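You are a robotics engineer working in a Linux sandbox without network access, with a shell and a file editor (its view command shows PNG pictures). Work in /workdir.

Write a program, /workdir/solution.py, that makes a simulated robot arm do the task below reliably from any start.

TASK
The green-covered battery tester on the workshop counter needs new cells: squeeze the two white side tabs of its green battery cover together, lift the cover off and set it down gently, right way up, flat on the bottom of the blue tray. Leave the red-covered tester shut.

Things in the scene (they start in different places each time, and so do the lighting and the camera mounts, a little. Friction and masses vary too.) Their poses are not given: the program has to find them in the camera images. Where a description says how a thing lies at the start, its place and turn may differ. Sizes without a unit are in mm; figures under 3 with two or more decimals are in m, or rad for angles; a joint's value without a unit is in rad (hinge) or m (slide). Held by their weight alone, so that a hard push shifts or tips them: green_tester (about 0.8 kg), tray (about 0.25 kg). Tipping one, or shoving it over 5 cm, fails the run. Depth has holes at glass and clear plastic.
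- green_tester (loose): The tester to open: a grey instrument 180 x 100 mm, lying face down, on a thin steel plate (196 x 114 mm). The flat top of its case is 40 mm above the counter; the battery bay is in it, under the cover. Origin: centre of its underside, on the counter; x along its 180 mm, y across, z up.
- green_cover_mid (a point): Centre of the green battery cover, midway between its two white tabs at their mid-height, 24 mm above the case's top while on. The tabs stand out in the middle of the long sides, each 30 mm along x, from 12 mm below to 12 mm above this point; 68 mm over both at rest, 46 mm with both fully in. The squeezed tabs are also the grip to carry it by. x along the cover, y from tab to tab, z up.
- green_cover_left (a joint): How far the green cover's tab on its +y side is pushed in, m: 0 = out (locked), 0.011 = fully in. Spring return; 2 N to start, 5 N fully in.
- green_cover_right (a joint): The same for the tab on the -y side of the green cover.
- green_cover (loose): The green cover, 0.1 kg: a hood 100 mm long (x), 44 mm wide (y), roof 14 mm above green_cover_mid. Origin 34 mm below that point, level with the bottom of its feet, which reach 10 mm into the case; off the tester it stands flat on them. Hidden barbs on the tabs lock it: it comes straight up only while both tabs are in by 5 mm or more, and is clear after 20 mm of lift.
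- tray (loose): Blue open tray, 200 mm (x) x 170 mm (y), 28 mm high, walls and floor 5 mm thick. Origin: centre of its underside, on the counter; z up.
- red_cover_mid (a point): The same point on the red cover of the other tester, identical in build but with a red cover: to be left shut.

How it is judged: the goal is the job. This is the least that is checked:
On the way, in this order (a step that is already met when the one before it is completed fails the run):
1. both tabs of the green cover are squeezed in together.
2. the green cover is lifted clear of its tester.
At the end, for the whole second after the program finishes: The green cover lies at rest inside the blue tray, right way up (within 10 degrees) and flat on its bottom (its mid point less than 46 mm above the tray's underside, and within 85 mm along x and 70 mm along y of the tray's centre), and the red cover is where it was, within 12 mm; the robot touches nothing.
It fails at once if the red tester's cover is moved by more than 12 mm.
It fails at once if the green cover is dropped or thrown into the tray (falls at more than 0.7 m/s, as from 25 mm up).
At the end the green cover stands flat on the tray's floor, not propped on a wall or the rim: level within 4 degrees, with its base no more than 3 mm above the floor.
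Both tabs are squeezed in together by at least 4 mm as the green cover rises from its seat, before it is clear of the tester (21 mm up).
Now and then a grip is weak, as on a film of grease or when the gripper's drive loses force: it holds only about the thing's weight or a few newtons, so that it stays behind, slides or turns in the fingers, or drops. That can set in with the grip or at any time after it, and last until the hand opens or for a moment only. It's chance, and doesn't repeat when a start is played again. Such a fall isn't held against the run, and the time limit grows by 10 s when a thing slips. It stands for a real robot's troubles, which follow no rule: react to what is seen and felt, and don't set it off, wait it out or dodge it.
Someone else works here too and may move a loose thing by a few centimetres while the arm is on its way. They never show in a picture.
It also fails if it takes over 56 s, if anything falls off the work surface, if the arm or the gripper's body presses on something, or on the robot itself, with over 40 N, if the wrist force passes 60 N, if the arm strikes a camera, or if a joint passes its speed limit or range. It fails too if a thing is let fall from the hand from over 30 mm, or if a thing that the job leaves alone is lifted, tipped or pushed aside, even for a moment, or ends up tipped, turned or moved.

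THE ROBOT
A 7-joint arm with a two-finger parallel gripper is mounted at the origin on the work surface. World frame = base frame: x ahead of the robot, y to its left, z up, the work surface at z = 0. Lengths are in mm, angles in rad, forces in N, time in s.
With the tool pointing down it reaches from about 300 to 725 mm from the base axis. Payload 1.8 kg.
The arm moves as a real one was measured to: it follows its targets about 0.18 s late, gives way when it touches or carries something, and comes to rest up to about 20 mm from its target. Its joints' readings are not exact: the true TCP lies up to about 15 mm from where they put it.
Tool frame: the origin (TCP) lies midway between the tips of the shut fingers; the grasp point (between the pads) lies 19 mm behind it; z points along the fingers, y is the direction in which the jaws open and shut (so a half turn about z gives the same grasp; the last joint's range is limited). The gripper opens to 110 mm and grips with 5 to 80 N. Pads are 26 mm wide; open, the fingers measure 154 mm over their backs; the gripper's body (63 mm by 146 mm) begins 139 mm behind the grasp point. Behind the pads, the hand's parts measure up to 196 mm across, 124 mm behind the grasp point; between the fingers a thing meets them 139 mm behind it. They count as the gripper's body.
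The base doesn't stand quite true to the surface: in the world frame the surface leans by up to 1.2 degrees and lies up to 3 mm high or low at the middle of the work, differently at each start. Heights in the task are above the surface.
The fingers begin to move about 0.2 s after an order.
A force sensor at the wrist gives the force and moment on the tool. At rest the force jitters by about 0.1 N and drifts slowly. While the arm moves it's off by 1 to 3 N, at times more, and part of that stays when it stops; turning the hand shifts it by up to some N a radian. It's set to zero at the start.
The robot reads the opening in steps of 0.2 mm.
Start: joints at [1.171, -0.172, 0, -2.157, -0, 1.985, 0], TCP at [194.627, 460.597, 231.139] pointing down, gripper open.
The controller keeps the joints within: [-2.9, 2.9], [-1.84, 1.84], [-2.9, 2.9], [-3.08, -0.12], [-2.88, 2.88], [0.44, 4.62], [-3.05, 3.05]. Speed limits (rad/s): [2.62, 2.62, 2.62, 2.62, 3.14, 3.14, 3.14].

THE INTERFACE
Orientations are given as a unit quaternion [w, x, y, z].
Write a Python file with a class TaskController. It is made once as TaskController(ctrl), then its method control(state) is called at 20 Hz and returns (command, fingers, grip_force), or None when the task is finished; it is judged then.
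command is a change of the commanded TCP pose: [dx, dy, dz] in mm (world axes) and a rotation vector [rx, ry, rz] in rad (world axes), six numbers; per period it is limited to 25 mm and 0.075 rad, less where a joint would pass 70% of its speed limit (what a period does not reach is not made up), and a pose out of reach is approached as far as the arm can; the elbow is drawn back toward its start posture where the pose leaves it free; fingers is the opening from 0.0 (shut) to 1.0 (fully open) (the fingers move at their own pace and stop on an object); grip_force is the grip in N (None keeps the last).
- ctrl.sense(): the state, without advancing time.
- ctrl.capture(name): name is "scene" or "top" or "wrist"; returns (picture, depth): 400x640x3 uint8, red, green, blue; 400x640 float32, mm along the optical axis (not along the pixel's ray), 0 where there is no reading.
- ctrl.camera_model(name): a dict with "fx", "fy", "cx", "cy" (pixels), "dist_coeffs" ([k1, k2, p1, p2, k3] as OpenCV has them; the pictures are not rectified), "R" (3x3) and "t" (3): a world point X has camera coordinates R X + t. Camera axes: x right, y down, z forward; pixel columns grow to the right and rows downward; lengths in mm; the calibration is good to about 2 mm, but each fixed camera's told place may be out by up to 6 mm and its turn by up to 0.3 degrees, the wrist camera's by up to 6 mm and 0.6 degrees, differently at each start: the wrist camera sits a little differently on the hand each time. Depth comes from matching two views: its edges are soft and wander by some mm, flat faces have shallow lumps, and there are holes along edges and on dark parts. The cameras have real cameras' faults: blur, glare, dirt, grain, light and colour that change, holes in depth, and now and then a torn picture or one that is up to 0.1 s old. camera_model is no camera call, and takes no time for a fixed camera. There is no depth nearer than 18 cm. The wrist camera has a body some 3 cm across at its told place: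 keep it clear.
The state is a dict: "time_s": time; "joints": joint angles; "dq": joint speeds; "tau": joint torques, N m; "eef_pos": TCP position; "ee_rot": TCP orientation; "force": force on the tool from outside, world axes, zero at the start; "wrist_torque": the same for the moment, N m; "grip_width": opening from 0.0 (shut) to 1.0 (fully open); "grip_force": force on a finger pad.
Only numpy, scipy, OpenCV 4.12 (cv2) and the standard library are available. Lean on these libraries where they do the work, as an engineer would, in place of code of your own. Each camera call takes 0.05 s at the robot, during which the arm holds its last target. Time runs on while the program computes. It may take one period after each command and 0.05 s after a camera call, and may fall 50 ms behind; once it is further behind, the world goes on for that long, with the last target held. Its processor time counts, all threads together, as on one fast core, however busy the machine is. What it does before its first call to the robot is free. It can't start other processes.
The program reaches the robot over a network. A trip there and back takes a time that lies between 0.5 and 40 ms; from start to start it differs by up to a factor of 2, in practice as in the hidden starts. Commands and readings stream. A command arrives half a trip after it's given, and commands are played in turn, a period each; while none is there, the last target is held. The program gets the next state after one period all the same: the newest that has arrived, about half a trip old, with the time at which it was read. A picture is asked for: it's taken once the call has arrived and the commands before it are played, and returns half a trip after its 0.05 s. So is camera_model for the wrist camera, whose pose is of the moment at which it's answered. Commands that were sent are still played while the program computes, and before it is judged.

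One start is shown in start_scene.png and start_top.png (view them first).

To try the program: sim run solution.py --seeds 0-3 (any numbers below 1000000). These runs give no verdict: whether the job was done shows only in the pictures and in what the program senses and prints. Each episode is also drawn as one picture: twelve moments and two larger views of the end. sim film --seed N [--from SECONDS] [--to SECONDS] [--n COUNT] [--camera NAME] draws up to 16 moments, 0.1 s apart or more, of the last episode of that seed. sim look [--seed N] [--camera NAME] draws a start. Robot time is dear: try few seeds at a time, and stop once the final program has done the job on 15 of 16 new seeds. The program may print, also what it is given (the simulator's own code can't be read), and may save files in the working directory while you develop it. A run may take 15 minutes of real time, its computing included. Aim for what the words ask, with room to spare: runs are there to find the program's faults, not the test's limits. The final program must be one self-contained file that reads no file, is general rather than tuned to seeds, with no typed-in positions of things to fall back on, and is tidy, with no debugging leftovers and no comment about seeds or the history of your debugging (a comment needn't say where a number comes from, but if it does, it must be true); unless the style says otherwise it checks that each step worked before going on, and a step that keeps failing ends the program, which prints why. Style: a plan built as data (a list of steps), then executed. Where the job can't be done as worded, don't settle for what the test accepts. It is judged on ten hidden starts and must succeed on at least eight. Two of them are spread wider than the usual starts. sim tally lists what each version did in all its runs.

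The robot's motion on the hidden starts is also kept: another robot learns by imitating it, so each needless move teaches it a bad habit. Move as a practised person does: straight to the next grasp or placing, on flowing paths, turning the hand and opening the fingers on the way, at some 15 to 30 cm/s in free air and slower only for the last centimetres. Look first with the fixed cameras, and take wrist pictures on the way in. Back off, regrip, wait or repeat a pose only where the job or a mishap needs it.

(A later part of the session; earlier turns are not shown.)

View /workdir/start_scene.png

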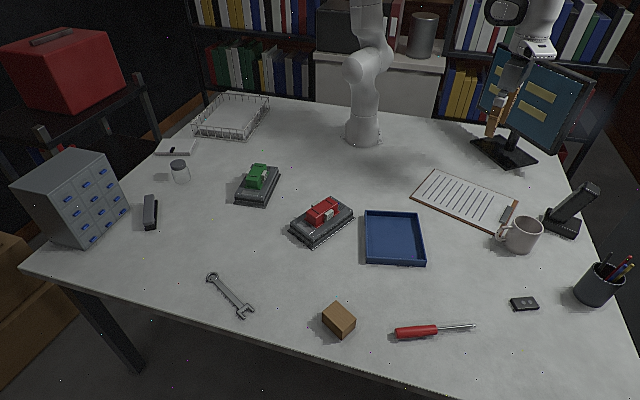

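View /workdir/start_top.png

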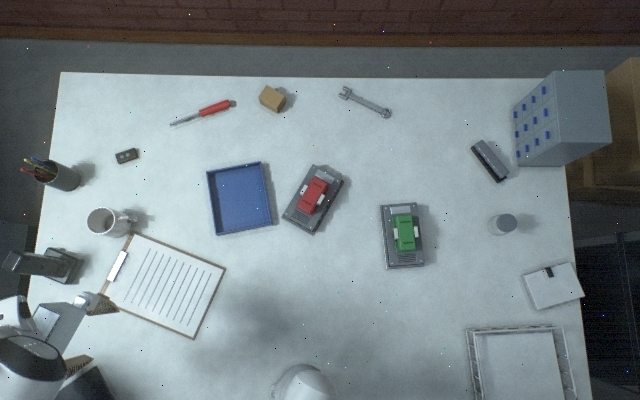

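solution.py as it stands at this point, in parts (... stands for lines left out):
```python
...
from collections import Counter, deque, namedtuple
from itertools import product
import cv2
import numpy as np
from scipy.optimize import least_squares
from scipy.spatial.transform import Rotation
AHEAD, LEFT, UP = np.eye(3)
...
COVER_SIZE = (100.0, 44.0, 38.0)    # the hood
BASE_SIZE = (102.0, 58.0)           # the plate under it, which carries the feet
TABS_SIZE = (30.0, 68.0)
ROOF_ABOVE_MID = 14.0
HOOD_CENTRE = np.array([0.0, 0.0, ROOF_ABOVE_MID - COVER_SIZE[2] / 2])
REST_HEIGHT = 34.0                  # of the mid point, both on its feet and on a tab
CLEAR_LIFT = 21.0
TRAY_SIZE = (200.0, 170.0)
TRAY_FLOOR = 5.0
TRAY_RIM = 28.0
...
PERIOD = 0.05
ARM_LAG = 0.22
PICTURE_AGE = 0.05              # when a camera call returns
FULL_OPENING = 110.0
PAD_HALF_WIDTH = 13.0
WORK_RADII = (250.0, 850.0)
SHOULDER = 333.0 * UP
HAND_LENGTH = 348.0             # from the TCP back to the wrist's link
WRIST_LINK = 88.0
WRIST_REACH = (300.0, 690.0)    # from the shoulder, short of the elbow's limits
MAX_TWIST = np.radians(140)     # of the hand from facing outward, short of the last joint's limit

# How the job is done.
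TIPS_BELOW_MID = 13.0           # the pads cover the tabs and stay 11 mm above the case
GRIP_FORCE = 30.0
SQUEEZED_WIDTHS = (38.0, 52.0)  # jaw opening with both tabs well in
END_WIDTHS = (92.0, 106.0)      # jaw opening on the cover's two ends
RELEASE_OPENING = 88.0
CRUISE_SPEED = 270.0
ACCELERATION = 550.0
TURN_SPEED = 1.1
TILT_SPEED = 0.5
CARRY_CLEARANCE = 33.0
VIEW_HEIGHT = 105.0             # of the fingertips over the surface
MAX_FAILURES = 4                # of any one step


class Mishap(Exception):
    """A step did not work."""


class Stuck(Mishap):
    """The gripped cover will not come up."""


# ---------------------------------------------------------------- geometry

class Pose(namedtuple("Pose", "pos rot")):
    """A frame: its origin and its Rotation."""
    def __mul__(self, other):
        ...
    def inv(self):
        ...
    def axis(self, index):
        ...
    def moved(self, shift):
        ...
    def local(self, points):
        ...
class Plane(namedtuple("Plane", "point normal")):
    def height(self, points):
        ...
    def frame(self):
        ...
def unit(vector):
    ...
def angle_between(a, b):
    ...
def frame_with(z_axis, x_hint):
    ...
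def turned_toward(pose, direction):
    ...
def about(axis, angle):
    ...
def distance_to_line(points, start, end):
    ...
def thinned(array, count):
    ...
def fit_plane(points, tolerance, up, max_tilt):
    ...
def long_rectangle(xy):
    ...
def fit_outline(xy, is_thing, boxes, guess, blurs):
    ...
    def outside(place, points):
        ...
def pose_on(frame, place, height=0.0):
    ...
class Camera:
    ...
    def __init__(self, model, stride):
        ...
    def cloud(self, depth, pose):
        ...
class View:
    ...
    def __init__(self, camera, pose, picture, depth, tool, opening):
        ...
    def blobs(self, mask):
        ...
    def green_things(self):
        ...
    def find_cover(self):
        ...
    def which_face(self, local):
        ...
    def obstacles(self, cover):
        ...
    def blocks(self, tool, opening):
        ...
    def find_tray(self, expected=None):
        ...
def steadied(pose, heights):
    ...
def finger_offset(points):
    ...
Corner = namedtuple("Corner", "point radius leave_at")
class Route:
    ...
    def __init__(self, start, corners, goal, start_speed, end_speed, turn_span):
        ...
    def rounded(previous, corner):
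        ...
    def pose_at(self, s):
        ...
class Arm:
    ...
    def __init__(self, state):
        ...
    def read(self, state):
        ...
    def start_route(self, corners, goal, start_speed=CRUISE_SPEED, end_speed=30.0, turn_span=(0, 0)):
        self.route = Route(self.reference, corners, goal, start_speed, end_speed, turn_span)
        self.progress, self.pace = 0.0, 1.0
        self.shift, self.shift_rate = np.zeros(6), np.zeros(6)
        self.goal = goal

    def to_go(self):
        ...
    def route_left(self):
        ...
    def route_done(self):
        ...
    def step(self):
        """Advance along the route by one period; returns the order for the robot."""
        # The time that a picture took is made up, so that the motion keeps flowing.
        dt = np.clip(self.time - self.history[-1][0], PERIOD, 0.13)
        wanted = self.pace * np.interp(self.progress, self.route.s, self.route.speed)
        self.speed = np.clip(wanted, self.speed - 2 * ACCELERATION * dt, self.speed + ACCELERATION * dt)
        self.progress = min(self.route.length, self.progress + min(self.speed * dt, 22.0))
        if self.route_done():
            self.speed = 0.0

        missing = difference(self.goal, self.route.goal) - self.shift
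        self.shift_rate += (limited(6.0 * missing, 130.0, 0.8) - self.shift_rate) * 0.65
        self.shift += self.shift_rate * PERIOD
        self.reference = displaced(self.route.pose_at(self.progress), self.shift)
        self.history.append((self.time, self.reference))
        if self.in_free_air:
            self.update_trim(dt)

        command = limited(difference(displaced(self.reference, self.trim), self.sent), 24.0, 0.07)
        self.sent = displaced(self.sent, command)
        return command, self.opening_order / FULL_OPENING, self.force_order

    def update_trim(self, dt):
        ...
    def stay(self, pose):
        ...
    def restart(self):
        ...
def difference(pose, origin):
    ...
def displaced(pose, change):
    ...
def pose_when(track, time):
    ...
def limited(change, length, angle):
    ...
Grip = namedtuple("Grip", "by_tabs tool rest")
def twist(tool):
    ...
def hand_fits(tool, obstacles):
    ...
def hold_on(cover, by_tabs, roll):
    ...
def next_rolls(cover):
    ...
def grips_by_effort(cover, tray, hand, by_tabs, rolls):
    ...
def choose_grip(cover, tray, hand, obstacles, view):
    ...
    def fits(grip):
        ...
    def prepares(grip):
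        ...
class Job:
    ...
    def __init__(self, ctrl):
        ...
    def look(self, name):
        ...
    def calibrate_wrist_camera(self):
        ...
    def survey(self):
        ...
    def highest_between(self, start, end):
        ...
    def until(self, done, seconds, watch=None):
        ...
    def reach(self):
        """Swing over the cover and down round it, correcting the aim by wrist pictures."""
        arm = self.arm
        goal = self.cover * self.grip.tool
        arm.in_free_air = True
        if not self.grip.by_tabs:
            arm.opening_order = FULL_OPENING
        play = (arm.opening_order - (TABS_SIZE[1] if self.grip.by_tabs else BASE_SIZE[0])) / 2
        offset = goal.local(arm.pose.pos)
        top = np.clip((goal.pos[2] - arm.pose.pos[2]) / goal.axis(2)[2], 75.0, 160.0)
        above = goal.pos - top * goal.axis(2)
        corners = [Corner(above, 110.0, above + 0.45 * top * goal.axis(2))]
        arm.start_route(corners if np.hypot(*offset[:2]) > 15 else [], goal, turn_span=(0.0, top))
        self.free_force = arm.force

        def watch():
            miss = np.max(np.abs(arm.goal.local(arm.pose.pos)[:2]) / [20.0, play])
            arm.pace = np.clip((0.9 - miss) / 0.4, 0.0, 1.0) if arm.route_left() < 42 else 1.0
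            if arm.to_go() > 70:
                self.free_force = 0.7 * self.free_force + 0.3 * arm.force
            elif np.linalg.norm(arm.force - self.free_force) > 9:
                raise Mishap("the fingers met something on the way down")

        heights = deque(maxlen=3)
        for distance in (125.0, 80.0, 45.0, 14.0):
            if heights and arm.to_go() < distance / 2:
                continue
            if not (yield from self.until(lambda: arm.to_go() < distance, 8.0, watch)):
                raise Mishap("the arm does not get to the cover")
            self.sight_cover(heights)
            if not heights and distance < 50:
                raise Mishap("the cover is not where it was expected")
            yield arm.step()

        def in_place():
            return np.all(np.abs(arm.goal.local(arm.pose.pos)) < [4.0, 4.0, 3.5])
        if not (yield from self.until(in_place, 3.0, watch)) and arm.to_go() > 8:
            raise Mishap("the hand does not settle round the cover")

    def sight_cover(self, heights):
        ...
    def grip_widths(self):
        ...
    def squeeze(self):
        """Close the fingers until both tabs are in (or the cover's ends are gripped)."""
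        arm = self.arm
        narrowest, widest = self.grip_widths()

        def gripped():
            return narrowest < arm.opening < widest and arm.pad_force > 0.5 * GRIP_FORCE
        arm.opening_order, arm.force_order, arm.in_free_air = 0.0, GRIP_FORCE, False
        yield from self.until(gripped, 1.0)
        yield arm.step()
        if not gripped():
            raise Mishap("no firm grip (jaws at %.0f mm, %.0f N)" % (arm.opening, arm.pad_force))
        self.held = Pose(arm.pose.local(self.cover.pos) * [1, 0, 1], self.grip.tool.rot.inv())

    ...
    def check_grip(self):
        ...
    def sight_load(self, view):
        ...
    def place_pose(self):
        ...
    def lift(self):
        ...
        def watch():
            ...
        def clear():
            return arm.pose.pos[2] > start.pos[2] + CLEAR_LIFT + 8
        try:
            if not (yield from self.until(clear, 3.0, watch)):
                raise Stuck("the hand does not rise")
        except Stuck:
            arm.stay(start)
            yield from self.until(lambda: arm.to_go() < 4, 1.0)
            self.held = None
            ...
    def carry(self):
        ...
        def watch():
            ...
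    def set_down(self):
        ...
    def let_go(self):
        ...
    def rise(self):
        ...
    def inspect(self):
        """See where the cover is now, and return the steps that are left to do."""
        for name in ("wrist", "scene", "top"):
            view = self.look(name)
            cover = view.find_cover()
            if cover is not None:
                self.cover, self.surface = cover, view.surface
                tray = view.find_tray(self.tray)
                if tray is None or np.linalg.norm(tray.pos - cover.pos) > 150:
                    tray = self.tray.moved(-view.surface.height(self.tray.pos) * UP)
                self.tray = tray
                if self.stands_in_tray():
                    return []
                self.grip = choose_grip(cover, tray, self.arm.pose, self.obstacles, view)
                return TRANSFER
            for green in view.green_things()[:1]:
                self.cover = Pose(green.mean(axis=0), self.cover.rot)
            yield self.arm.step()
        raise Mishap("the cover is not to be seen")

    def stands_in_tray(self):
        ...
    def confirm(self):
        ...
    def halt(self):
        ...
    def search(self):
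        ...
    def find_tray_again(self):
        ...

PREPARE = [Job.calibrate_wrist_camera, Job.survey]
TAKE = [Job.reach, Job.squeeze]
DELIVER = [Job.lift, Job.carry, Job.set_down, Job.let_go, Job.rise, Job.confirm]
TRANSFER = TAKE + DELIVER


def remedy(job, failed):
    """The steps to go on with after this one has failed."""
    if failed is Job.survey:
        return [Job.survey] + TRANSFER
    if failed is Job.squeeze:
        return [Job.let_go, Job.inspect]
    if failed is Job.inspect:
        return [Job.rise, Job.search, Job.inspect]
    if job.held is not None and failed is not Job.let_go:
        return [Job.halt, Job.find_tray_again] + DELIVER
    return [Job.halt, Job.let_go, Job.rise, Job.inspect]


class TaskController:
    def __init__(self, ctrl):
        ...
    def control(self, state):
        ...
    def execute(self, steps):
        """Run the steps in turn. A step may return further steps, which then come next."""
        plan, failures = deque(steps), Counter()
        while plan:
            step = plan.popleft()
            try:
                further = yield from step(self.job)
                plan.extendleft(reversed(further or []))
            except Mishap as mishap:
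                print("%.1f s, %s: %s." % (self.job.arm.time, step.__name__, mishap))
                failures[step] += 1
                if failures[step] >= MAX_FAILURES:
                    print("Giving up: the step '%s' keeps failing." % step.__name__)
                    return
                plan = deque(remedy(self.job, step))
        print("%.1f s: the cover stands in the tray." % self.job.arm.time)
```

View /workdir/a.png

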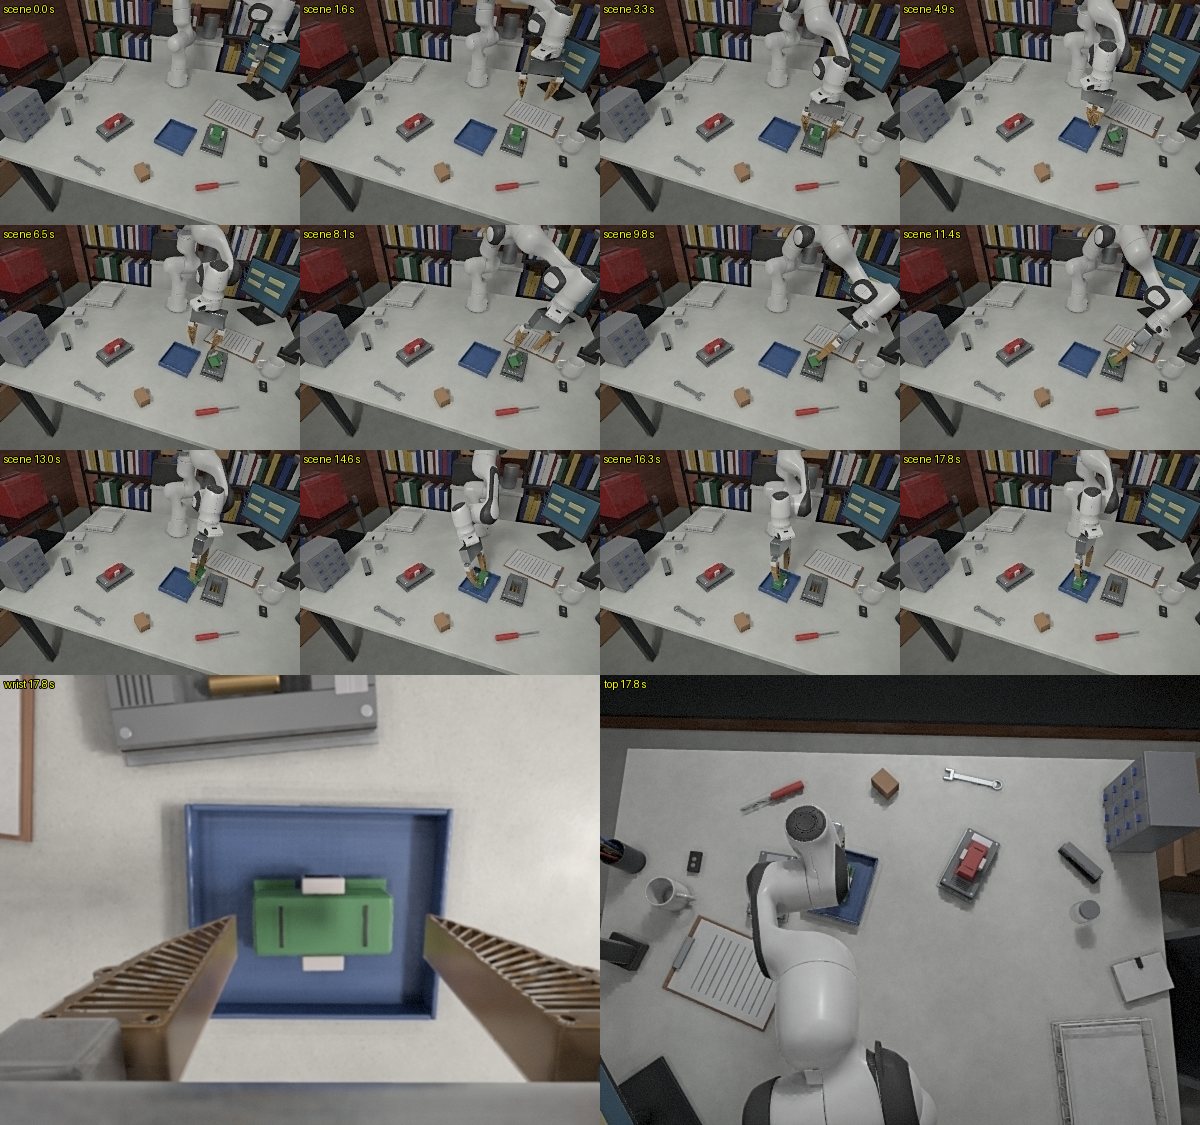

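```bash
cd /workdir; python3 - <<'E'
s=open('solution.py').read()
def rep(a,b):
    global s
    assert s.count(a)==1,(s.count(a),a)
    s=s.replace(a,b)
rep("CRUISE_SPEED = 270.0","CRUISE_SPEED = 255.0")
rep("(125.0, 80.0, 45.0, 14.0)","(165.0, 105.0, 55.0, 14.0)")
rep("if not heights and distance < 50:","if not heights and distance < 60:")
rep('''        wanted = self.pace * np.interp(self.progress, self.route.s, self.route.speed)
''','''        missing = difference(self.goal, self.route.goal) - self.shift
        # While the goal is being corrected by a lot, the route waits for the correction.
        pace = min(self.pace, np.clip(1.6 - np.hypot(*missing[:2]) / 25.0, 0.2, 1.0))
        wanted = pace * np.interp(self.progress, self.route.s, self.route.speed)
''')
rep('''        missing = difference(self.goal, self.route.goal) - self.shift
        self.shift_rate''','''        self.shift_rate''')
rep('''class Stuck(Mishap):
    """The gripped cover will not come up."""''','''class PoorGrip(Mishap):
    """The grip did not hold, and the cover still rests between the fingers."""''')
s=s.replace("Stuck","PoorGrip")
rep('raise Mishap("no firm grip','raise PoorGrip("no firm grip')
rep('''            yield from self.until(lambda: arm.to_go() < 4, 1.0)
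''','''            turned_back = arm.time + 2 * ARM_LAG
            yield from self.until(lambda: arm.time > turned_back and arm.to_go() < 4, 1.0)
''')
rep('''                return TRANSFER
''','''                change = difference(cover * self.grip.tool, self.arm.pose)
                in_place = np.linalg.norm(change[:3]) < 12 and np.linalg.norm(change[3:]) < 0.15
                return TRANSFER if in_place else [Job.rise] + TRANSFER
''')
rep("def remedy(job, failed):","def remedy(job, failed, mishap):")
rep("if failed is Job.squeeze:","if isinstance(mishap, PoorGrip):")
rep("remedy(self.job, step)","remedy(self.job, step, mishap)")
open('solution.py','w').write(s)
E
cat solution.py; awk 'length>100' solution.py | wc -l
```

```text
"""Take the green battery cover off its tester and stand it in the blue tray.

The fixed cameras find the cover and the tray. Wrist pictures taken on the way in
correct both, and since they measure relative to the hand, the errors of the joint
readings drop out. The job is a list of steps (see the end of the file); a step that
fails raises Mishap, after which the robot looks again and makes a new list.

Units: mm, rad, N, s.
"""
from collections import Counter, deque, namedtuple
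from itertools import product

import cv2
import numpy as np
from scipy.optimize import least_squares
from scipy.spatial.transform import Rotation

AHEAD, LEFT, UP = np.eye(3)

# The things. The cover's frame is at its mid point, the tray's on its underside.
COVER_SIZE = (100.0, 44.0, 38.0)    # the hood
BASE_SIZE = (102.0, 58.0)           # the plate under it, which carries the feet
TABS_SIZE = (30.0, 68.0)
ROOF_ABOVE_MID = 14.0
HOOD_CENTRE = np.array([0.0, 0.0, ROOF_ABOVE_MID - COVER_SIZE[2] / 2])
REST_HEIGHT = 34.0                  # of the mid point, both on its feet and on a tab
CLEAR_LIFT = 21.0
TRAY_SIZE = (200.0, 170.0)
TRAY_FLOOR = 5.0
TRAY_RIM = 28.0

# The robot.
PERIOD = 0.05
ARM_LAG = 0.22
PICTURE_AGE = 0.05              # when a camera call returns
FULL_OPENING = 110.0
PAD_HALF_WIDTH = 13.0
WORK_RADII = (250.0, 850.0)
SHOULDER = 333.0 * UP
HAND_LENGTH = 348.0             # from the TCP back to the wrist's link
WRIST_LINK = 88.0
WRIST_REACH = (300.0, 690.0)    # from the shoulder, short of the elbow's limits
MAX_TWIST = np.radians(140)     # of the hand from facing outward, short of the last joint's limit

# How the job is done.
TIPS_BELOW_MID = 13.0           # the pads cover the tabs and stay 11 mm above the case
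GRIP_FORCE = 30.0
SQUEEZED_WIDTHS = (38.0, 52.0)  # jaw opening with both tabs well in
END_WIDTHS = (92.0, 106.0)      # jaw opening on the cover's two ends
RELEASE_OPENING = 88.0
CRUISE_SPEED = 255.0
ACCELERATION = 550.0
TURN_SPEED = 1.1
TILT_SPEED = 0.5
CARRY_CLEARANCE = 33.0
VIEW_HEIGHT = 105.0             # of the fingertips over the surface
MAX_FAILURES = 4                # of any one step


class Mishap(Exception):
    """A step did not work."""


class PoorGrip(Mishap):
    """The grip did not hold, and the cover still rests between the fingers."""


# ---------------------------------------------------------------- geometry

class Pose(namedtuple("Pose", "pos rot")):
    """A frame: its origin and its Rotation."""

    def __mul__(self, other):
        return Pose(self.pos + self.rot.apply(other.pos), self.rot * other.rot)

    def inv(self):
        back = self.rot.inv()
        return Pose(-back.apply(self.pos), back)

    def axis(self, index):
        return self.rot.as_matrix()[:, index]

    def moved(self, shift):
        return Pose(self.pos + shift, self.rot)

    def local(self, points):
        """World points in this frame."""
        return (points - self.pos) @ self.rot.as_matrix()


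class Plane(namedtuple("Plane", "point normal")):
    def height(self, points):
        return (points - self.point) @ self.normal

    def frame(self):
        return Pose(self.point, frame_with(self.normal, AHEAD))


def unit(vector):
    return vector / max(np.linalg.norm(vector), 1e-9)


def angle_between(a, b):
    return np.arccos(np.clip(unit(a) @ unit(b), -1.0, 1.0))


def frame_with(z_axis, x_hint):
    """The rotation with this z axis whose x axis is nearest to x_hint."""
    y_axis = unit(np.cross(z_axis, x_hint))
    return Rotation.from_matrix(np.column_stack([np.cross(y_axis, z_axis), y_axis, z_axis]))


def turned_toward(pose, direction):
    """The pose or its half turn about z, whichever has x nearer to direction."""
    turns = [pose.rot * about(UP, angle) for angle in (0.0, np.pi)]
    return Pose(pose.pos, max(turns, key=lambda r: r.as_matrix()[:, 0] @ direction))


def about(axis, angle):
    return Rotation.from_rotvec(axis * angle)


def distance_to_line(points, start, end):
    """Distances, as seen from above, from a stretch of line."""
    xy, line = points[:, :2] - start[:2], end[:2] - start[:2]
    along = np.clip(xy @ line / max(line @ line, 1.0), 0.0, 1.0)
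    return np.linalg.norm(xy - along[:, None] * line, axis=1)


def thinned(array, count):
    return array[::max(1, len(array) // count)]


def fit_plane(points, tolerance, up, max_tilt):
    """The best supported plane facing within max_tilt of up (RANSAC), or None."""
    points = thinned(points, 1200).astype(float)
    if len(points) < 30:
        return None
    a, b, c = points[np.random.default_rng(0).integers(len(points), size=(3, 80))]
    normals = np.cross(b - a, c - a)
    normals /= np.linalg.norm(normals, axis=1, keepdims=True) + 1e-9
    near = np.abs(points @ normals.T - np.sum(a * normals, axis=1)) < tolerance
    votes = near.sum(axis=0) * (np.abs(normals @ up) > np.cos(max_tilt))
    if votes.max() < 20:
        return None
    inliers = near[:, votes.argmax()]
    for _ in range(3):
        centre = points[inliers].mean(axis=0)
        normal = np.linalg.svd(points[inliers] - centre, full_matrices=False)[2][2]
        plane = Plane(centre, normal * np.sign(normal @ up))
        inliers = np.abs(plane.height(points)) < tolerance
    return plane


def long_rectangle(xy):
    """(x, y, turn of the long side) of the smallest rectangle round the points."""
    centre, (width, length), degrees = cv2.minAreaRect(xy.astype(np.float32))
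    return np.array([*centre, np.radians(degrees + (90 if width < length else 0))])


def fit_outline(xy, is_thing, boxes, guess, blurs):
    """Lay an outline (centred boxes) over labelled points: ((x, y, turn), overlap 0..1)."""
    def outside(place, points):
        cos, sin = np.cos(place[2]), np.sin(place[2])
        local = np.abs((points - place[:2]) @ np.array([[cos, -sin], [sin, cos]]))
        return np.min([np.maximum(local[:, 0] - lx / 2, local[:, 1] - ly / 2)
                       for lx, ly in boxes], axis=0)

    place = guess
    for blur in blurs:
        edge = thinned(np.flatnonzero(np.abs(outside(place, xy)) < 4 * blur), 700)
        if len(edge) < 30:
            return place, 0.0
        points, sign = xy[edge], np.where(is_thing[edge], 1.0, -1.0)
        place = least_squares(lambda p: np.tanh(outside(p, points) / blur) + sign, place,
                              x_scale=[1.0, 1.0, 0.02], ftol=1e-3, max_nfev=10).x
    inside = outside(place, xy) < 0
    return place, np.sum(inside & is_thing) / max(1, np.sum(inside | is_thing))


def pose_on(frame, place, height=0.0):
    return frame * Pose(np.array([*place[:2], height]), about(UP, place[2]))


# ---------------------------------------------------------------- seeing

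class Camera:
    """A camera's pixel rays and its told pose."""

    def __init__(self, model, stride):
        self.stride = stride
        self.pose = Pose(np.asarray(model["t"], float), Rotation.from_matrix(model["R"])).inv()
        matrix = np.array([[model["fx"], 0, model["cx"]], [0, model["fy"], model["cy"]], [0, 0, 1]])
        pixels = np.dstack(np.meshgrid(np.arange(0.0, 640, stride), np.arange(0.0, 400, stride)))
        flat = cv2.undistortPoints(pixels.reshape(-1, 1, 2), matrix,
                                   np.asarray(model["dist_coeffs"], float))
        self.shape = pixels.shape[:2]
        self.rays = np.column_stack([flat[:, 0], np.ones(len(flat))]).astype(np.float32)

    def cloud(self, depth, pose):
        """(points, which of them have a reading) for the camera at pose."""
        depth = depth[::self.stride, ::self.stride].reshape(-1, 1)
        turn = pose.rot.as_matrix().T.astype(np.float32)
        return (self.rays * depth) @ turn + pose.pos.astype(np.float32), depth[:, 0] > 0


class View:
    """One picture as a coloured point cloud over the work surface, without the fingers."""

    def __init__(self, camera, pose, picture, depth, tool, opening):
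        self.shape, self.eye, self.tool = camera.shape, pose.pos, tool
        self.points, self.valid = camera.cloud(depth, pose)
        radius = np.hypot(self.points[:, 0], self.points[:, 1])
        self.valid &= (radius > WORK_RADII[0]) & (radius < WORK_RADII[1])
        x, y, z = tool.local(self.points).T
        self.valid &= ~((np.abs(x) < PAD_HALF_WIDTH + 5) & (np.abs(y) > opening / 2 - 3)
                        & (np.abs(y) < opening / 2 + 40) & (z < 6))
        self.noise = max(1.5, 0.004 * (self.eye[2]))

        colour = cv2.medianBlur(picture, 3)[::camera.stride, ::camera.stride].reshape(-1, 3)
        low = thinned(np.flatnonzero(self.valid & (np.abs(self.points[:, 2]) < 32)), 3000)
        white = np.median(colour[low], axis=0) + 1.0 if len(low) else np.ones(3)
        red, green, blue = (colour * np.clip(white.mean() / white, 0.8, 1.25).astype(np.float32)).T
        self.green = green - np.maximum(red, blue) > 0.08 * (green + 15)
        self.blue = blue - np.maximum(red, green) > 0.08 * (blue + 15)
        self.surface = fit_plane(self.points[low[~self.blue[low]]], self.noise, UP, 0.12)
        if self.surface is not None:
            self.height = self.surface.height(self.points)

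    def blobs(self, mask):
        """Index arrays of the mask's largest patches."""
        image = mask.reshape(self.shape).astype(np.uint8)
        image = cv2.morphologyEx(image, cv2.MORPH_CLOSE, np.ones((3, 3)))
        image = cv2.morphologyEx(image, cv2.MORPH_OPEN, np.ones((3, 3)))
        _, labels, stats, _ = cv2.connectedComponentsWithStats(image)
        largest = 1 + np.argsort(-stats[1:, cv2.CC_STAT_AREA])[:3]
        found = [np.flatnonzero((labels.ravel() == k) & mask) for k in largest]
        return [blob for blob in found if len(blob) >= 60]

    def green_things(self):
        """The points of each green thing. A tab can part one into two patches."""
        if self.surface is None:
            return []
        mask = self.valid & self.green & (self.height > 8) & (self.height < 300)
        patches = [self.points[blob] for blob in self.blobs(mask)]
        centres = [patch.mean(axis=0) for patch in patches]
        return [np.vstack([patch for patch, other in zip(patches, centres)
                           if np.linalg.norm(other - centre) < 85]) for centre in centres]

    def find_cover(self):
        """The pose of the green cover, found by whichever long face is up, or None."""
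        for green in self.green_things():
            plane = fit_plane(green, self.noise, self.surface.normal, np.radians(50))
            if plane is None:
                continue
            on_face = plane.frame().local(green[np.abs(plane.height(green)) < self.noise])
            frame = pose_on(plane.frame(), long_rectangle(on_face[:, :2]))
            near = self.valid & np.all(np.abs(self.points[:, :2] - frame.pos[:2]) < 110, axis=1)
            local, eye = frame.local(self.points[near]), frame.local(self.eye)
            outline, cover_from_face = self.which_face(local)
            # Each pixel that nothing hides either shows the face or looks past it.
            local = local[local[:, 2] < self.noise + 2]
            xy = eye[:2] + (local[:, :2] - eye[:2]) * (eye[2] / (eye[2] - local[:, 2:]))
            close = np.linalg.norm(xy, axis=1) < 68
            place, overlap = fit_outline(xy[close], local[close, 2] > -self.noise - 4,
                                         outline, np.zeros(3), (4.0, 2.0))
            if overlap > 0.72:
                return pose_on(frame, place) * cover_from_face
        return None

    def which_face(self, local):
        """Tell roof, base and side apart by what stands out of them: nothing, the feet or a tab.

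        Takes points in the face's frame; returns its outline and the cover's pose in it.
        """
        x, y, z = local.T
        over = (np.abs(x) < 48) & (np.abs(y) < 30) & (z > -self.noise - 2) & (z < 16)
        raised = over & (z > self.noise + 4)
        middle = over & (np.abs(x) < 11)
        if raised.sum() < 0.06 * over.sum() or not middle.any():
            outline, roll, depth = [COVER_SIZE[:2], TABS_SIZE], 0.0, COVER_SIZE[2] / 2
        elif (raised & middle & (np.abs(y) < 10)).sum() < 0.1 * middle.sum():
            outline, roll, depth = [BASE_SIZE], np.pi, COVER_SIZE[2] / 2
        else:
            # The tab is at the roof's end of the latch, which runs on down to the feet.
            roofward = np.median(y[raised & middle]) - np.median(y[middle])
            outline, roll, depth = [COVER_SIZE[::2]], np.copysign(np.pi / 2, -roofward), COVER_SIZE[1] / 2
        turn = about(AHEAD, roll)
        return outline, Pose(-depth * UP - turn.apply(HOOD_CENTRE), turn)

    def obstacles(self, cover):
        """(x, y, height) of everything that stands on the surface, bar the cover and the arm."""
        points = np.column_stack([self.points[:, :2], self.height])[self.valid & (self.height > 15)]
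        on_cover = np.linalg.norm(points[:, :2] - cover.pos[:2], axis=1) < 65
        on_arm = (points[:, 2] > 150) & (distance_to_line(points, np.zeros(3), self.tool.pos) < 170)
        return points[~on_cover & ~on_arm]

    def blocks(self, tool, opening):
        """Whether something stands where the open fingers would be."""
        x, y, z = tool.local(self.points[self.valid]).T
        beyond = np.abs(y) - opening / 2
        return np.sum((np.abs(x) < PAD_HALF_WIDTH + 2) & (z < 2) & (z > -80)
                      & (beyond > -2) & (beyond < 4 - 0.5 * z)) > 40

    def find_tray(self, expected=None):
        """The pose of the tray, or None. With an expected pose, part of it in view will do."""
        if self.surface is None:
            return None
        frame = self.surface.frame()
        blue = self.valid & self.blue & (self.height > -10) & (self.height < TRAY_RIM + 10)
        bare = self.valid & ~self.blue & (self.height < 3)
        if expected is None:
            guesses = [long_rectangle(frame.local(self.points[blob])[:, :2])
                       for blob in self.blobs(blue)]
        else:
            local = frame.inv() * expected
            guesses = [np.array([*local.pos[:2], np.arctan2(*local.axis(0)[1::-1])])]
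        known = thinned(np.flatnonzero(blue | bare), 30000)
        xy = frame.local(self.points[known])[:, :2]
        for guess in guesses:
            close = np.linalg.norm(xy - guess[:2], axis=1) < 200
            place, overlap = fit_outline(xy[close], blue[known][close], [TRAY_SIZE], guess,
                                         (20.0, 8.0, 3.0))
            if overlap > 0.7:
                return pose_on(frame, place)
        return None


def steadied(pose, heights):
    """Add a sighting to the last few. An old picture, taken on the way down, shows things too low."""
    heights.append(pose.pos[2])
    return Pose(np.r_[pose.pos[:2], max(pose.pos[2], np.median(heights))], pose.rot)


def finger_offset(points):
    """Where the open fingers seem to be, from where they are, in tool-frame wrist points."""
    x, y, z = points.T
    near = (np.abs(x) < 25) & (z > -45) & (z < -8)
< truncated lines 339-648 >
...       """The height of the tallest thing that a carried cover could meet on this line."""
        heights = self.obstacles[distance_to_line(self.obstacles, start, end) < 100, 2]
        return np.sort(heights)[-10] if len(heights) >= 10 else TRAY_RIM

    def until(self, done, seconds, watch=None):
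        """Let the arm go on until done() holds; returns whether it did in time."""
        deadline = self.arm.time + seconds
        while not done():
            if self.arm.time >= deadline:
                return False
            yield self.arm.step()
            if watch:
                watch()
        return True

    # -- taking the cover

    def reach(self):
        """Swing over the cover and down round it, correcting the aim by wrist pictures."""
        arm = self.arm
        goal = self.cover * self.grip.tool
        arm.in_free_air = True
        if not self.grip.by_tabs:
            arm.opening_order = FULL_OPENING
        play = (arm.opening_order - (TABS_SIZE[1] if self.grip.by_tabs else BASE_SIZE[0])) / 2
        offset = goal.local(arm.pose.pos)
        top = np.clip((goal.pos[2] - arm.pose.pos[2]) / goal.axis(2)[2], 75.0, 160.0)
        above = goal.pos - top * goal.axis(2)
        corners = [Corner(above, 110.0, above + 0.45 * top * goal.axis(2))]
        arm.start_route(corners if np.hypot(*offset[:2]) > 15 else [], goal, turn_span=(0.0, top))
        self.free_force = arm.force

        def watch():
            miss = np.max(np.abs(arm.goal.local(arm.pose.pos)[:2]) / [20.0, play])
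            arm.pace = np.clip((0.9 - miss) / 0.4, 0.0, 1.0) if arm.route_left() < 42 else 1.0
            if arm.to_go() > 70:
                self.free_force = 0.7 * self.free_force + 0.3 * arm.force
            elif np.linalg.norm(arm.force - self.free_force) > 9:
                raise Mishap("the fingers met something on the way down")

        heights = deque(maxlen=3)
        for distance in (165.0, 105.0, 55.0, 14.0):
            if heights and arm.to_go() < distance / 2:
                continue
            if not (yield from self.until(lambda: arm.to_go() < distance, 8.0, watch)):
                raise Mishap("the arm does not get to the cover")
            self.sight_cover(heights)
            if not heights and distance < 60:
                raise Mishap("the cover is not where it was expected")
            yield arm.step()

        def in_place():
            return np.all(np.abs(arm.goal.local(arm.pose.pos)) < [4.0, 4.0, 3.5])
        if not (yield from self.until(in_place, 3.0, watch)) and arm.to_go() > 8:
            raise Mishap("the hand does not settle round the cover")

    def sight_cover(self, heights):
        """Take a wrist picture and aim the hand at the cover as it shows there."""
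        view = self.look("wrist")
        cover = view.find_cover()
        if cover is None:
            return
        self.surface = view.surface
        if angle_between(cover.axis(2), view.surface.normal) < np.radians(4):
            cover = Pose(cover.pos, frame_with(view.surface.normal, cover.axis(0)))
        cover = turned_toward(cover, self.cover.axis(0))
        if (cover.rot * self.cover.rot.inv()).magnitude() > np.radians(35):
            raise Mishap("the cover does not lie as expected")
        self.cover = steadied(cover, heights)
        self.arm.goal = self.cover * self.grip.tool

    def grip_widths(self):
        return SQUEEZED_WIDTHS if self.grip.by_tabs else END_WIDTHS

    def squeeze(self):
        """Close the fingers until both tabs are in (or the cover's ends are gripped)."""
        arm = self.arm
        narrowest, widest = self.grip_widths()

        def gripped():
            return narrowest < arm.opening < widest and arm.pad_force > 0.5 * GRIP_FORCE
        arm.opening_order, arm.force_order, arm.in_free_air = 0.0, GRIP_FORCE, False
        yield from self.until(gripped, 1.0)
        yield arm.step()
        if not gripped():
            raise PoorGrip("no firm grip (jaws at %.0f mm, %.0f N)" % (arm.opening, arm.pad_force))
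        self.held = Pose(arm.pose.local(self.cover.pos) * [1, 0, 1], self.grip.tool.rot.inv())

    # -- carrying it

    def check_grip(self):
        if self.arm.opening < self.grip_widths()[0]:
            self.cover, self.held = self.arm.pose * self.held, None
            raise Mishap("the cover has slipped out of the fingers")

    def sight_load(self, view):
        """Update how the tabs sit in the fingers, and grip harder if they have slid or turned."""
        cover = view.find_cover() if self.grip.by_tabs else None
        if cover is None:
            return
        held = turned_toward(view.tool.inv() * cover, self.held.axis(0))
        if np.linalg.norm(held.pos) > 45:
            self.cover, self.held = cover, None
            raise Mishap("the cover has stayed behind")
        turn = (held.rot * self.held.rot.inv()).as_rotvec()
        if np.hypot(turn[0], turn[2]) > np.radians(20):
            return
        pitch = turn[1] if abs(turn[1]) > np.radians(3) else 0.0
        if pitch or np.linalg.norm(held.pos - self.held.pos) > 7:
            self.arm.force_order = 2 * GRIP_FORCE
        self.held = Pose(held.pos * [1, 0, 1], about(LEFT, pitch) * self.held.rot)

    def place_pose(self):
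        """The tool pose that rests the held cover in the middle of the tray."""
        return self.tray * self.grip.rest * self.held.inv()

    def lift(self):
        """Set out for the tray with a straight pull, and see that the cover comes along."""
        arm = self.arm
        start, cover = arm.pose, arm.pose * self.held
        goal = self.place_pose()
        feet = self.surface.height(cover.pos) - REST_HEIGHT
        rise = max(60.0, self.highest_between(start.pos, goal.pos) + CARRY_CLEARANCE - feet)
        above_start = arm.reference.pos + rise * self.surface.normal
        above_goal = np.r_[goal.pos[:2], above_start[2]]
        across = above_goal - above_start
        bend = min(55.0, np.linalg.norm(across) / 2)
        corners = [Corner(above_start, min(rise - 35.0, 40.0), above_start + unit(across) * bend),
                   Corner(above_goal, bend, above_goal + 0.45 * (goal.pos - above_goal))]
        arm.start_route(corners, goal, start_speed=60.0, end_speed=20.0,
                        turn_span=(rise, above_goal[2] - goal.pos[2]))

        def watch():
            self.check_grip()
            if arm.force[2] < self.free_force[2] - 7:
                raise PoorGrip("the cover does not come free")
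            if arm.opening > self.grip_widths()[1] and arm.pose.pos[2] < start.pos[2] + CLEAR_LIFT:
                raise PoorGrip("the grip has given way")

        def clear():
            return arm.pose.pos[2] > start.pos[2] + CLEAR_LIFT + 8
        try:
            if not (yield from self.until(clear, 3.0, watch)):
                raise PoorGrip("the hand does not rise")
        except PoorGrip:
            arm.stay(start)
            turned_back = arm.time + 2 * ARM_LAG
            yield from self.until(lambda: arm.time > turned_back and arm.to_go() < 4, 1.0)
            self.held = None
            raise
        arm.in_free_air = True
        self.sight_load(self.look("wrist"))

    def carry(self):
        """Go on into the tray, correcting the aim by wrist pictures."""
        arm = self.arm

        def watch():
            self.check_grip()
            miss = np.hypot(*(arm.goal.pos - arm.pose.pos)[:2])
            low = arm.route_left() < TRAY_RIM + 15
            arm.pace = np.clip((45.0 - miss) / 15.0, 0.0, 1.0) if low else 1.0

        heights = deque(maxlen=3)
        for distance in (115.0, 65.0, 25.0):
            if not (yield from self.until(lambda: arm.to_go() < distance, 8.0, watch)):
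                raise Mishap("the arm does not get to the tray")
            view = self.look("wrist")
            self.sight_load(view)
            tray = view.find_tray(self.tray)
            if tray is not None:
                if heights and np.linalg.norm(tray.pos - self.tray.pos) < 12:
                    tray = Pose(np.r_[self.tray.pos[:2], tray.pos[2]], tray.rot)
                self.tray = steadied(tray, heights)
            elif not heights and distance < 100:
                raise Mishap("the tray is not where it was expected")
            arm.goal = self.place_pose()
            yield arm.step()

    def set_down(self):
        """Lower the cover until the tray's floor bears it."""
        arm = self.arm
        arm.in_free_air, arm.pace = False, 1.0
        floor = arm.goal.pos[2]
        forces = deque([arm.force[2]], maxlen=8)
        deadline = arm.time + 4.0
        while True:
            if arm.route_done():
                arm.goal = arm.goal.moved(-25.0 * PERIOD * UP)
            yield arm.step()
            self.check_grip()
            gap = arm.pose.pos[2] - floor
            push = arm.force[2] - np.median(forces)
            if gap > 4:
                forces.append(arm.force[2])
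            if gap < -4 or (gap < 3 and push > 2.0) or (gap < 9 and push > 4.5):
                break
            if push > 8 or arm.time > deadline:
                raise Mishap("the cover does not get down to the floor (%.0f mm short)" % gap)
        arm.stay(Pose(np.r_[arm.reference.pos[:2], arm.pose.pos[2] - 2.0], arm.reference.rot))

    def let_go(self):
        """Open the fingers clear of the cover."""
        arm = self.arm
        opening = RELEASE_OPENING if self.grip.by_tabs else FULL_OPENING
        arm.opening_order = max(opening, arm.opening_order)
        enough = TABS_SIZE[1] + 8 if self.grip.by_tabs else FULL_OPENING - 2
        if not (yield from self.until(lambda: arm.opening > enough, 2.0)):
            raise Mishap("the fingers do not open")
        self.held = None

    def rise(self):
        """Draw the hand up to where it is clear of everything and looks straight down."""
        arm = self.arm
        start, jaw = arm.reference, arm.reference.axis(1)
        rise = VIEW_HEIGHT - self.surface.height(start.pos)
        if rise > 10:
            out = unit(UP - jaw[2] * jaw)
            goal = Pose(start.pos + out * rise / out[2], frame_with(-self.surface.normal, start.axis(0)))
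            arm.start_route([], goal, end_speed=70.0, turn_span=(rise, 0.0))
            if not (yield from self.until(lambda: arm.route_done() and arm.to_go() < 20, 5.0)):
                raise Mishap("the hand does not rise")

    def inspect(self):
        """See where the cover is now, and return the steps that are left to do."""
        for name in ("wrist", "scene", "top"):
            view = self.look(name)
            cover = view.find_cover()
            if cover is not None:
                self.cover, self.surface = cover, view.surface
                tray = view.find_tray(self.tray)
                if tray is None or np.linalg.norm(tray.pos - cover.pos) > 150:
                    tray = self.tray.moved(-view.surface.height(self.tray.pos) * UP)
                self.tray = tray
                if self.stands_in_tray():
                    return []
                self.grip = choose_grip(cover, tray, self.arm.pose, self.obstacles, view)
                change = difference(cover * self.grip.tool, self.arm.pose)
                in_place = np.linalg.norm(change[:3]) < 12 and np.linalg.norm(change[3:]) < 0.15
                return TRANSFER if in_place else [Job.rise] + TRANSFER
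            for green in view.green_things()[:1]:
                self.cover = Pose(green.mean(axis=0), self.cover.rot)
            yield self.arm.step()
        raise Mishap("the cover is not to be seen")

    def stands_in_tray(self):
        cover = self.tray.inv() * self.cover
        return (abs(cover.pos[2] - TRAY_FLOOR - REST_HEIGHT) < 3
                and angle_between(cover.axis(2), UP) < np.radians(3.5)
                and np.all(np.abs(cover.pos[:2]) < np.array(TRAY_SIZE) / 2 - 25))

    def confirm(self):
        if (yield from self.inspect()):
            raise Mishap("the cover does not stand flat in the tray")

    # -- after a mishap

    def halt(self):
        arm = self.arm
        arm.pace = 0.0
        yield from self.until(lambda: arm.speed == 0, 1.0)
        pressing = self.free_force is not None and np.linalg.norm(arm.force - self.free_force) > 6
        arm.stay(arm.pose if pressing else arm.reference)
        if not (yield from self.until(lambda: arm.to_go() < 15, 0.6)):
            arm.restart()

    def search(self):
        """Bring the wrist camera over the place where the cover was last seen or held."""
        arm = self.arm
        height = max(arm.reference.pos[2], self.cover.pos[2]) + 30.0
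        goal = Pose(np.r_[self.cover.pos[:2], height], frame_with(-UP, arm.reference.axis(0)))
        arm.start_route([], goal, end_speed=70.0)
        yield from self.until(lambda: arm.route_done() and arm.to_go() < 15, 4.0)

    def find_tray_again(self):
        for name in ("scene", "top", "wrist"):
            tray = self.look(name).find_tray()
            if tray is not None:
                self.tray = turned_toward(tray, self.tray.axis(0))
                return
            yield self.arm.step()
        raise Mishap("the tray is not to be seen")


# ---------------------------------------------------------------- the plan

PREPARE = [Job.calibrate_wrist_camera, Job.survey]
TAKE = [Job.reach, Job.squeeze]
DELIVER = [Job.lift, Job.carry, Job.set_down, Job.let_go, Job.rise, Job.confirm]
TRANSFER = TAKE + DELIVER


def remedy(job, failed, mishap):
    """The steps to go on with after this one has failed."""
    if failed is Job.survey:
        return [Job.survey] + TRANSFER
    if isinstance(mishap, PoorGrip):
        return [Job.let_go, Job.inspect]
    if failed is Job.inspect:
        return [Job.rise, Job.search, Job.inspect]
    if job.held is not None and failed is not Job.let_go:
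        return [Job.halt, Job.find_tray_again] + DELIVER
    return [Job.halt, Job.let_go, Job.rise, Job.inspect]


class TaskController:
    def __init__(self, ctrl):
        self.job = Job(ctrl)
        self.orders = self.execute(PREPARE + TRANSFER)

    def control(self, state):
        self.job.arm.read(state)
        return next(self.orders, None)

    def execute(self, steps):
        """Run the steps in turn. A step may return further steps, which then come next."""
        plan, failures = deque(steps), Counter()
        while plan:
            step = plan.popleft()
            try:
                further = yield from step(self.job)
                plan.extendleft(reversed(further or []))
            except Mishap as mishap:
                print("%.1f s, %s: %s." % (self.job.arm.time, step.__name__, mishap))
                failures[step] += 1
                if failures[step] >= MAX_FAILURES:
                    print("Giving up: the step '%s' keeps failing." % step.__name__)
                    return
                plan = deque(remedy(self.job, step, mishap))
        print("%.1f s: the cover stands in the tray." % self.job.arm.time)
9
```

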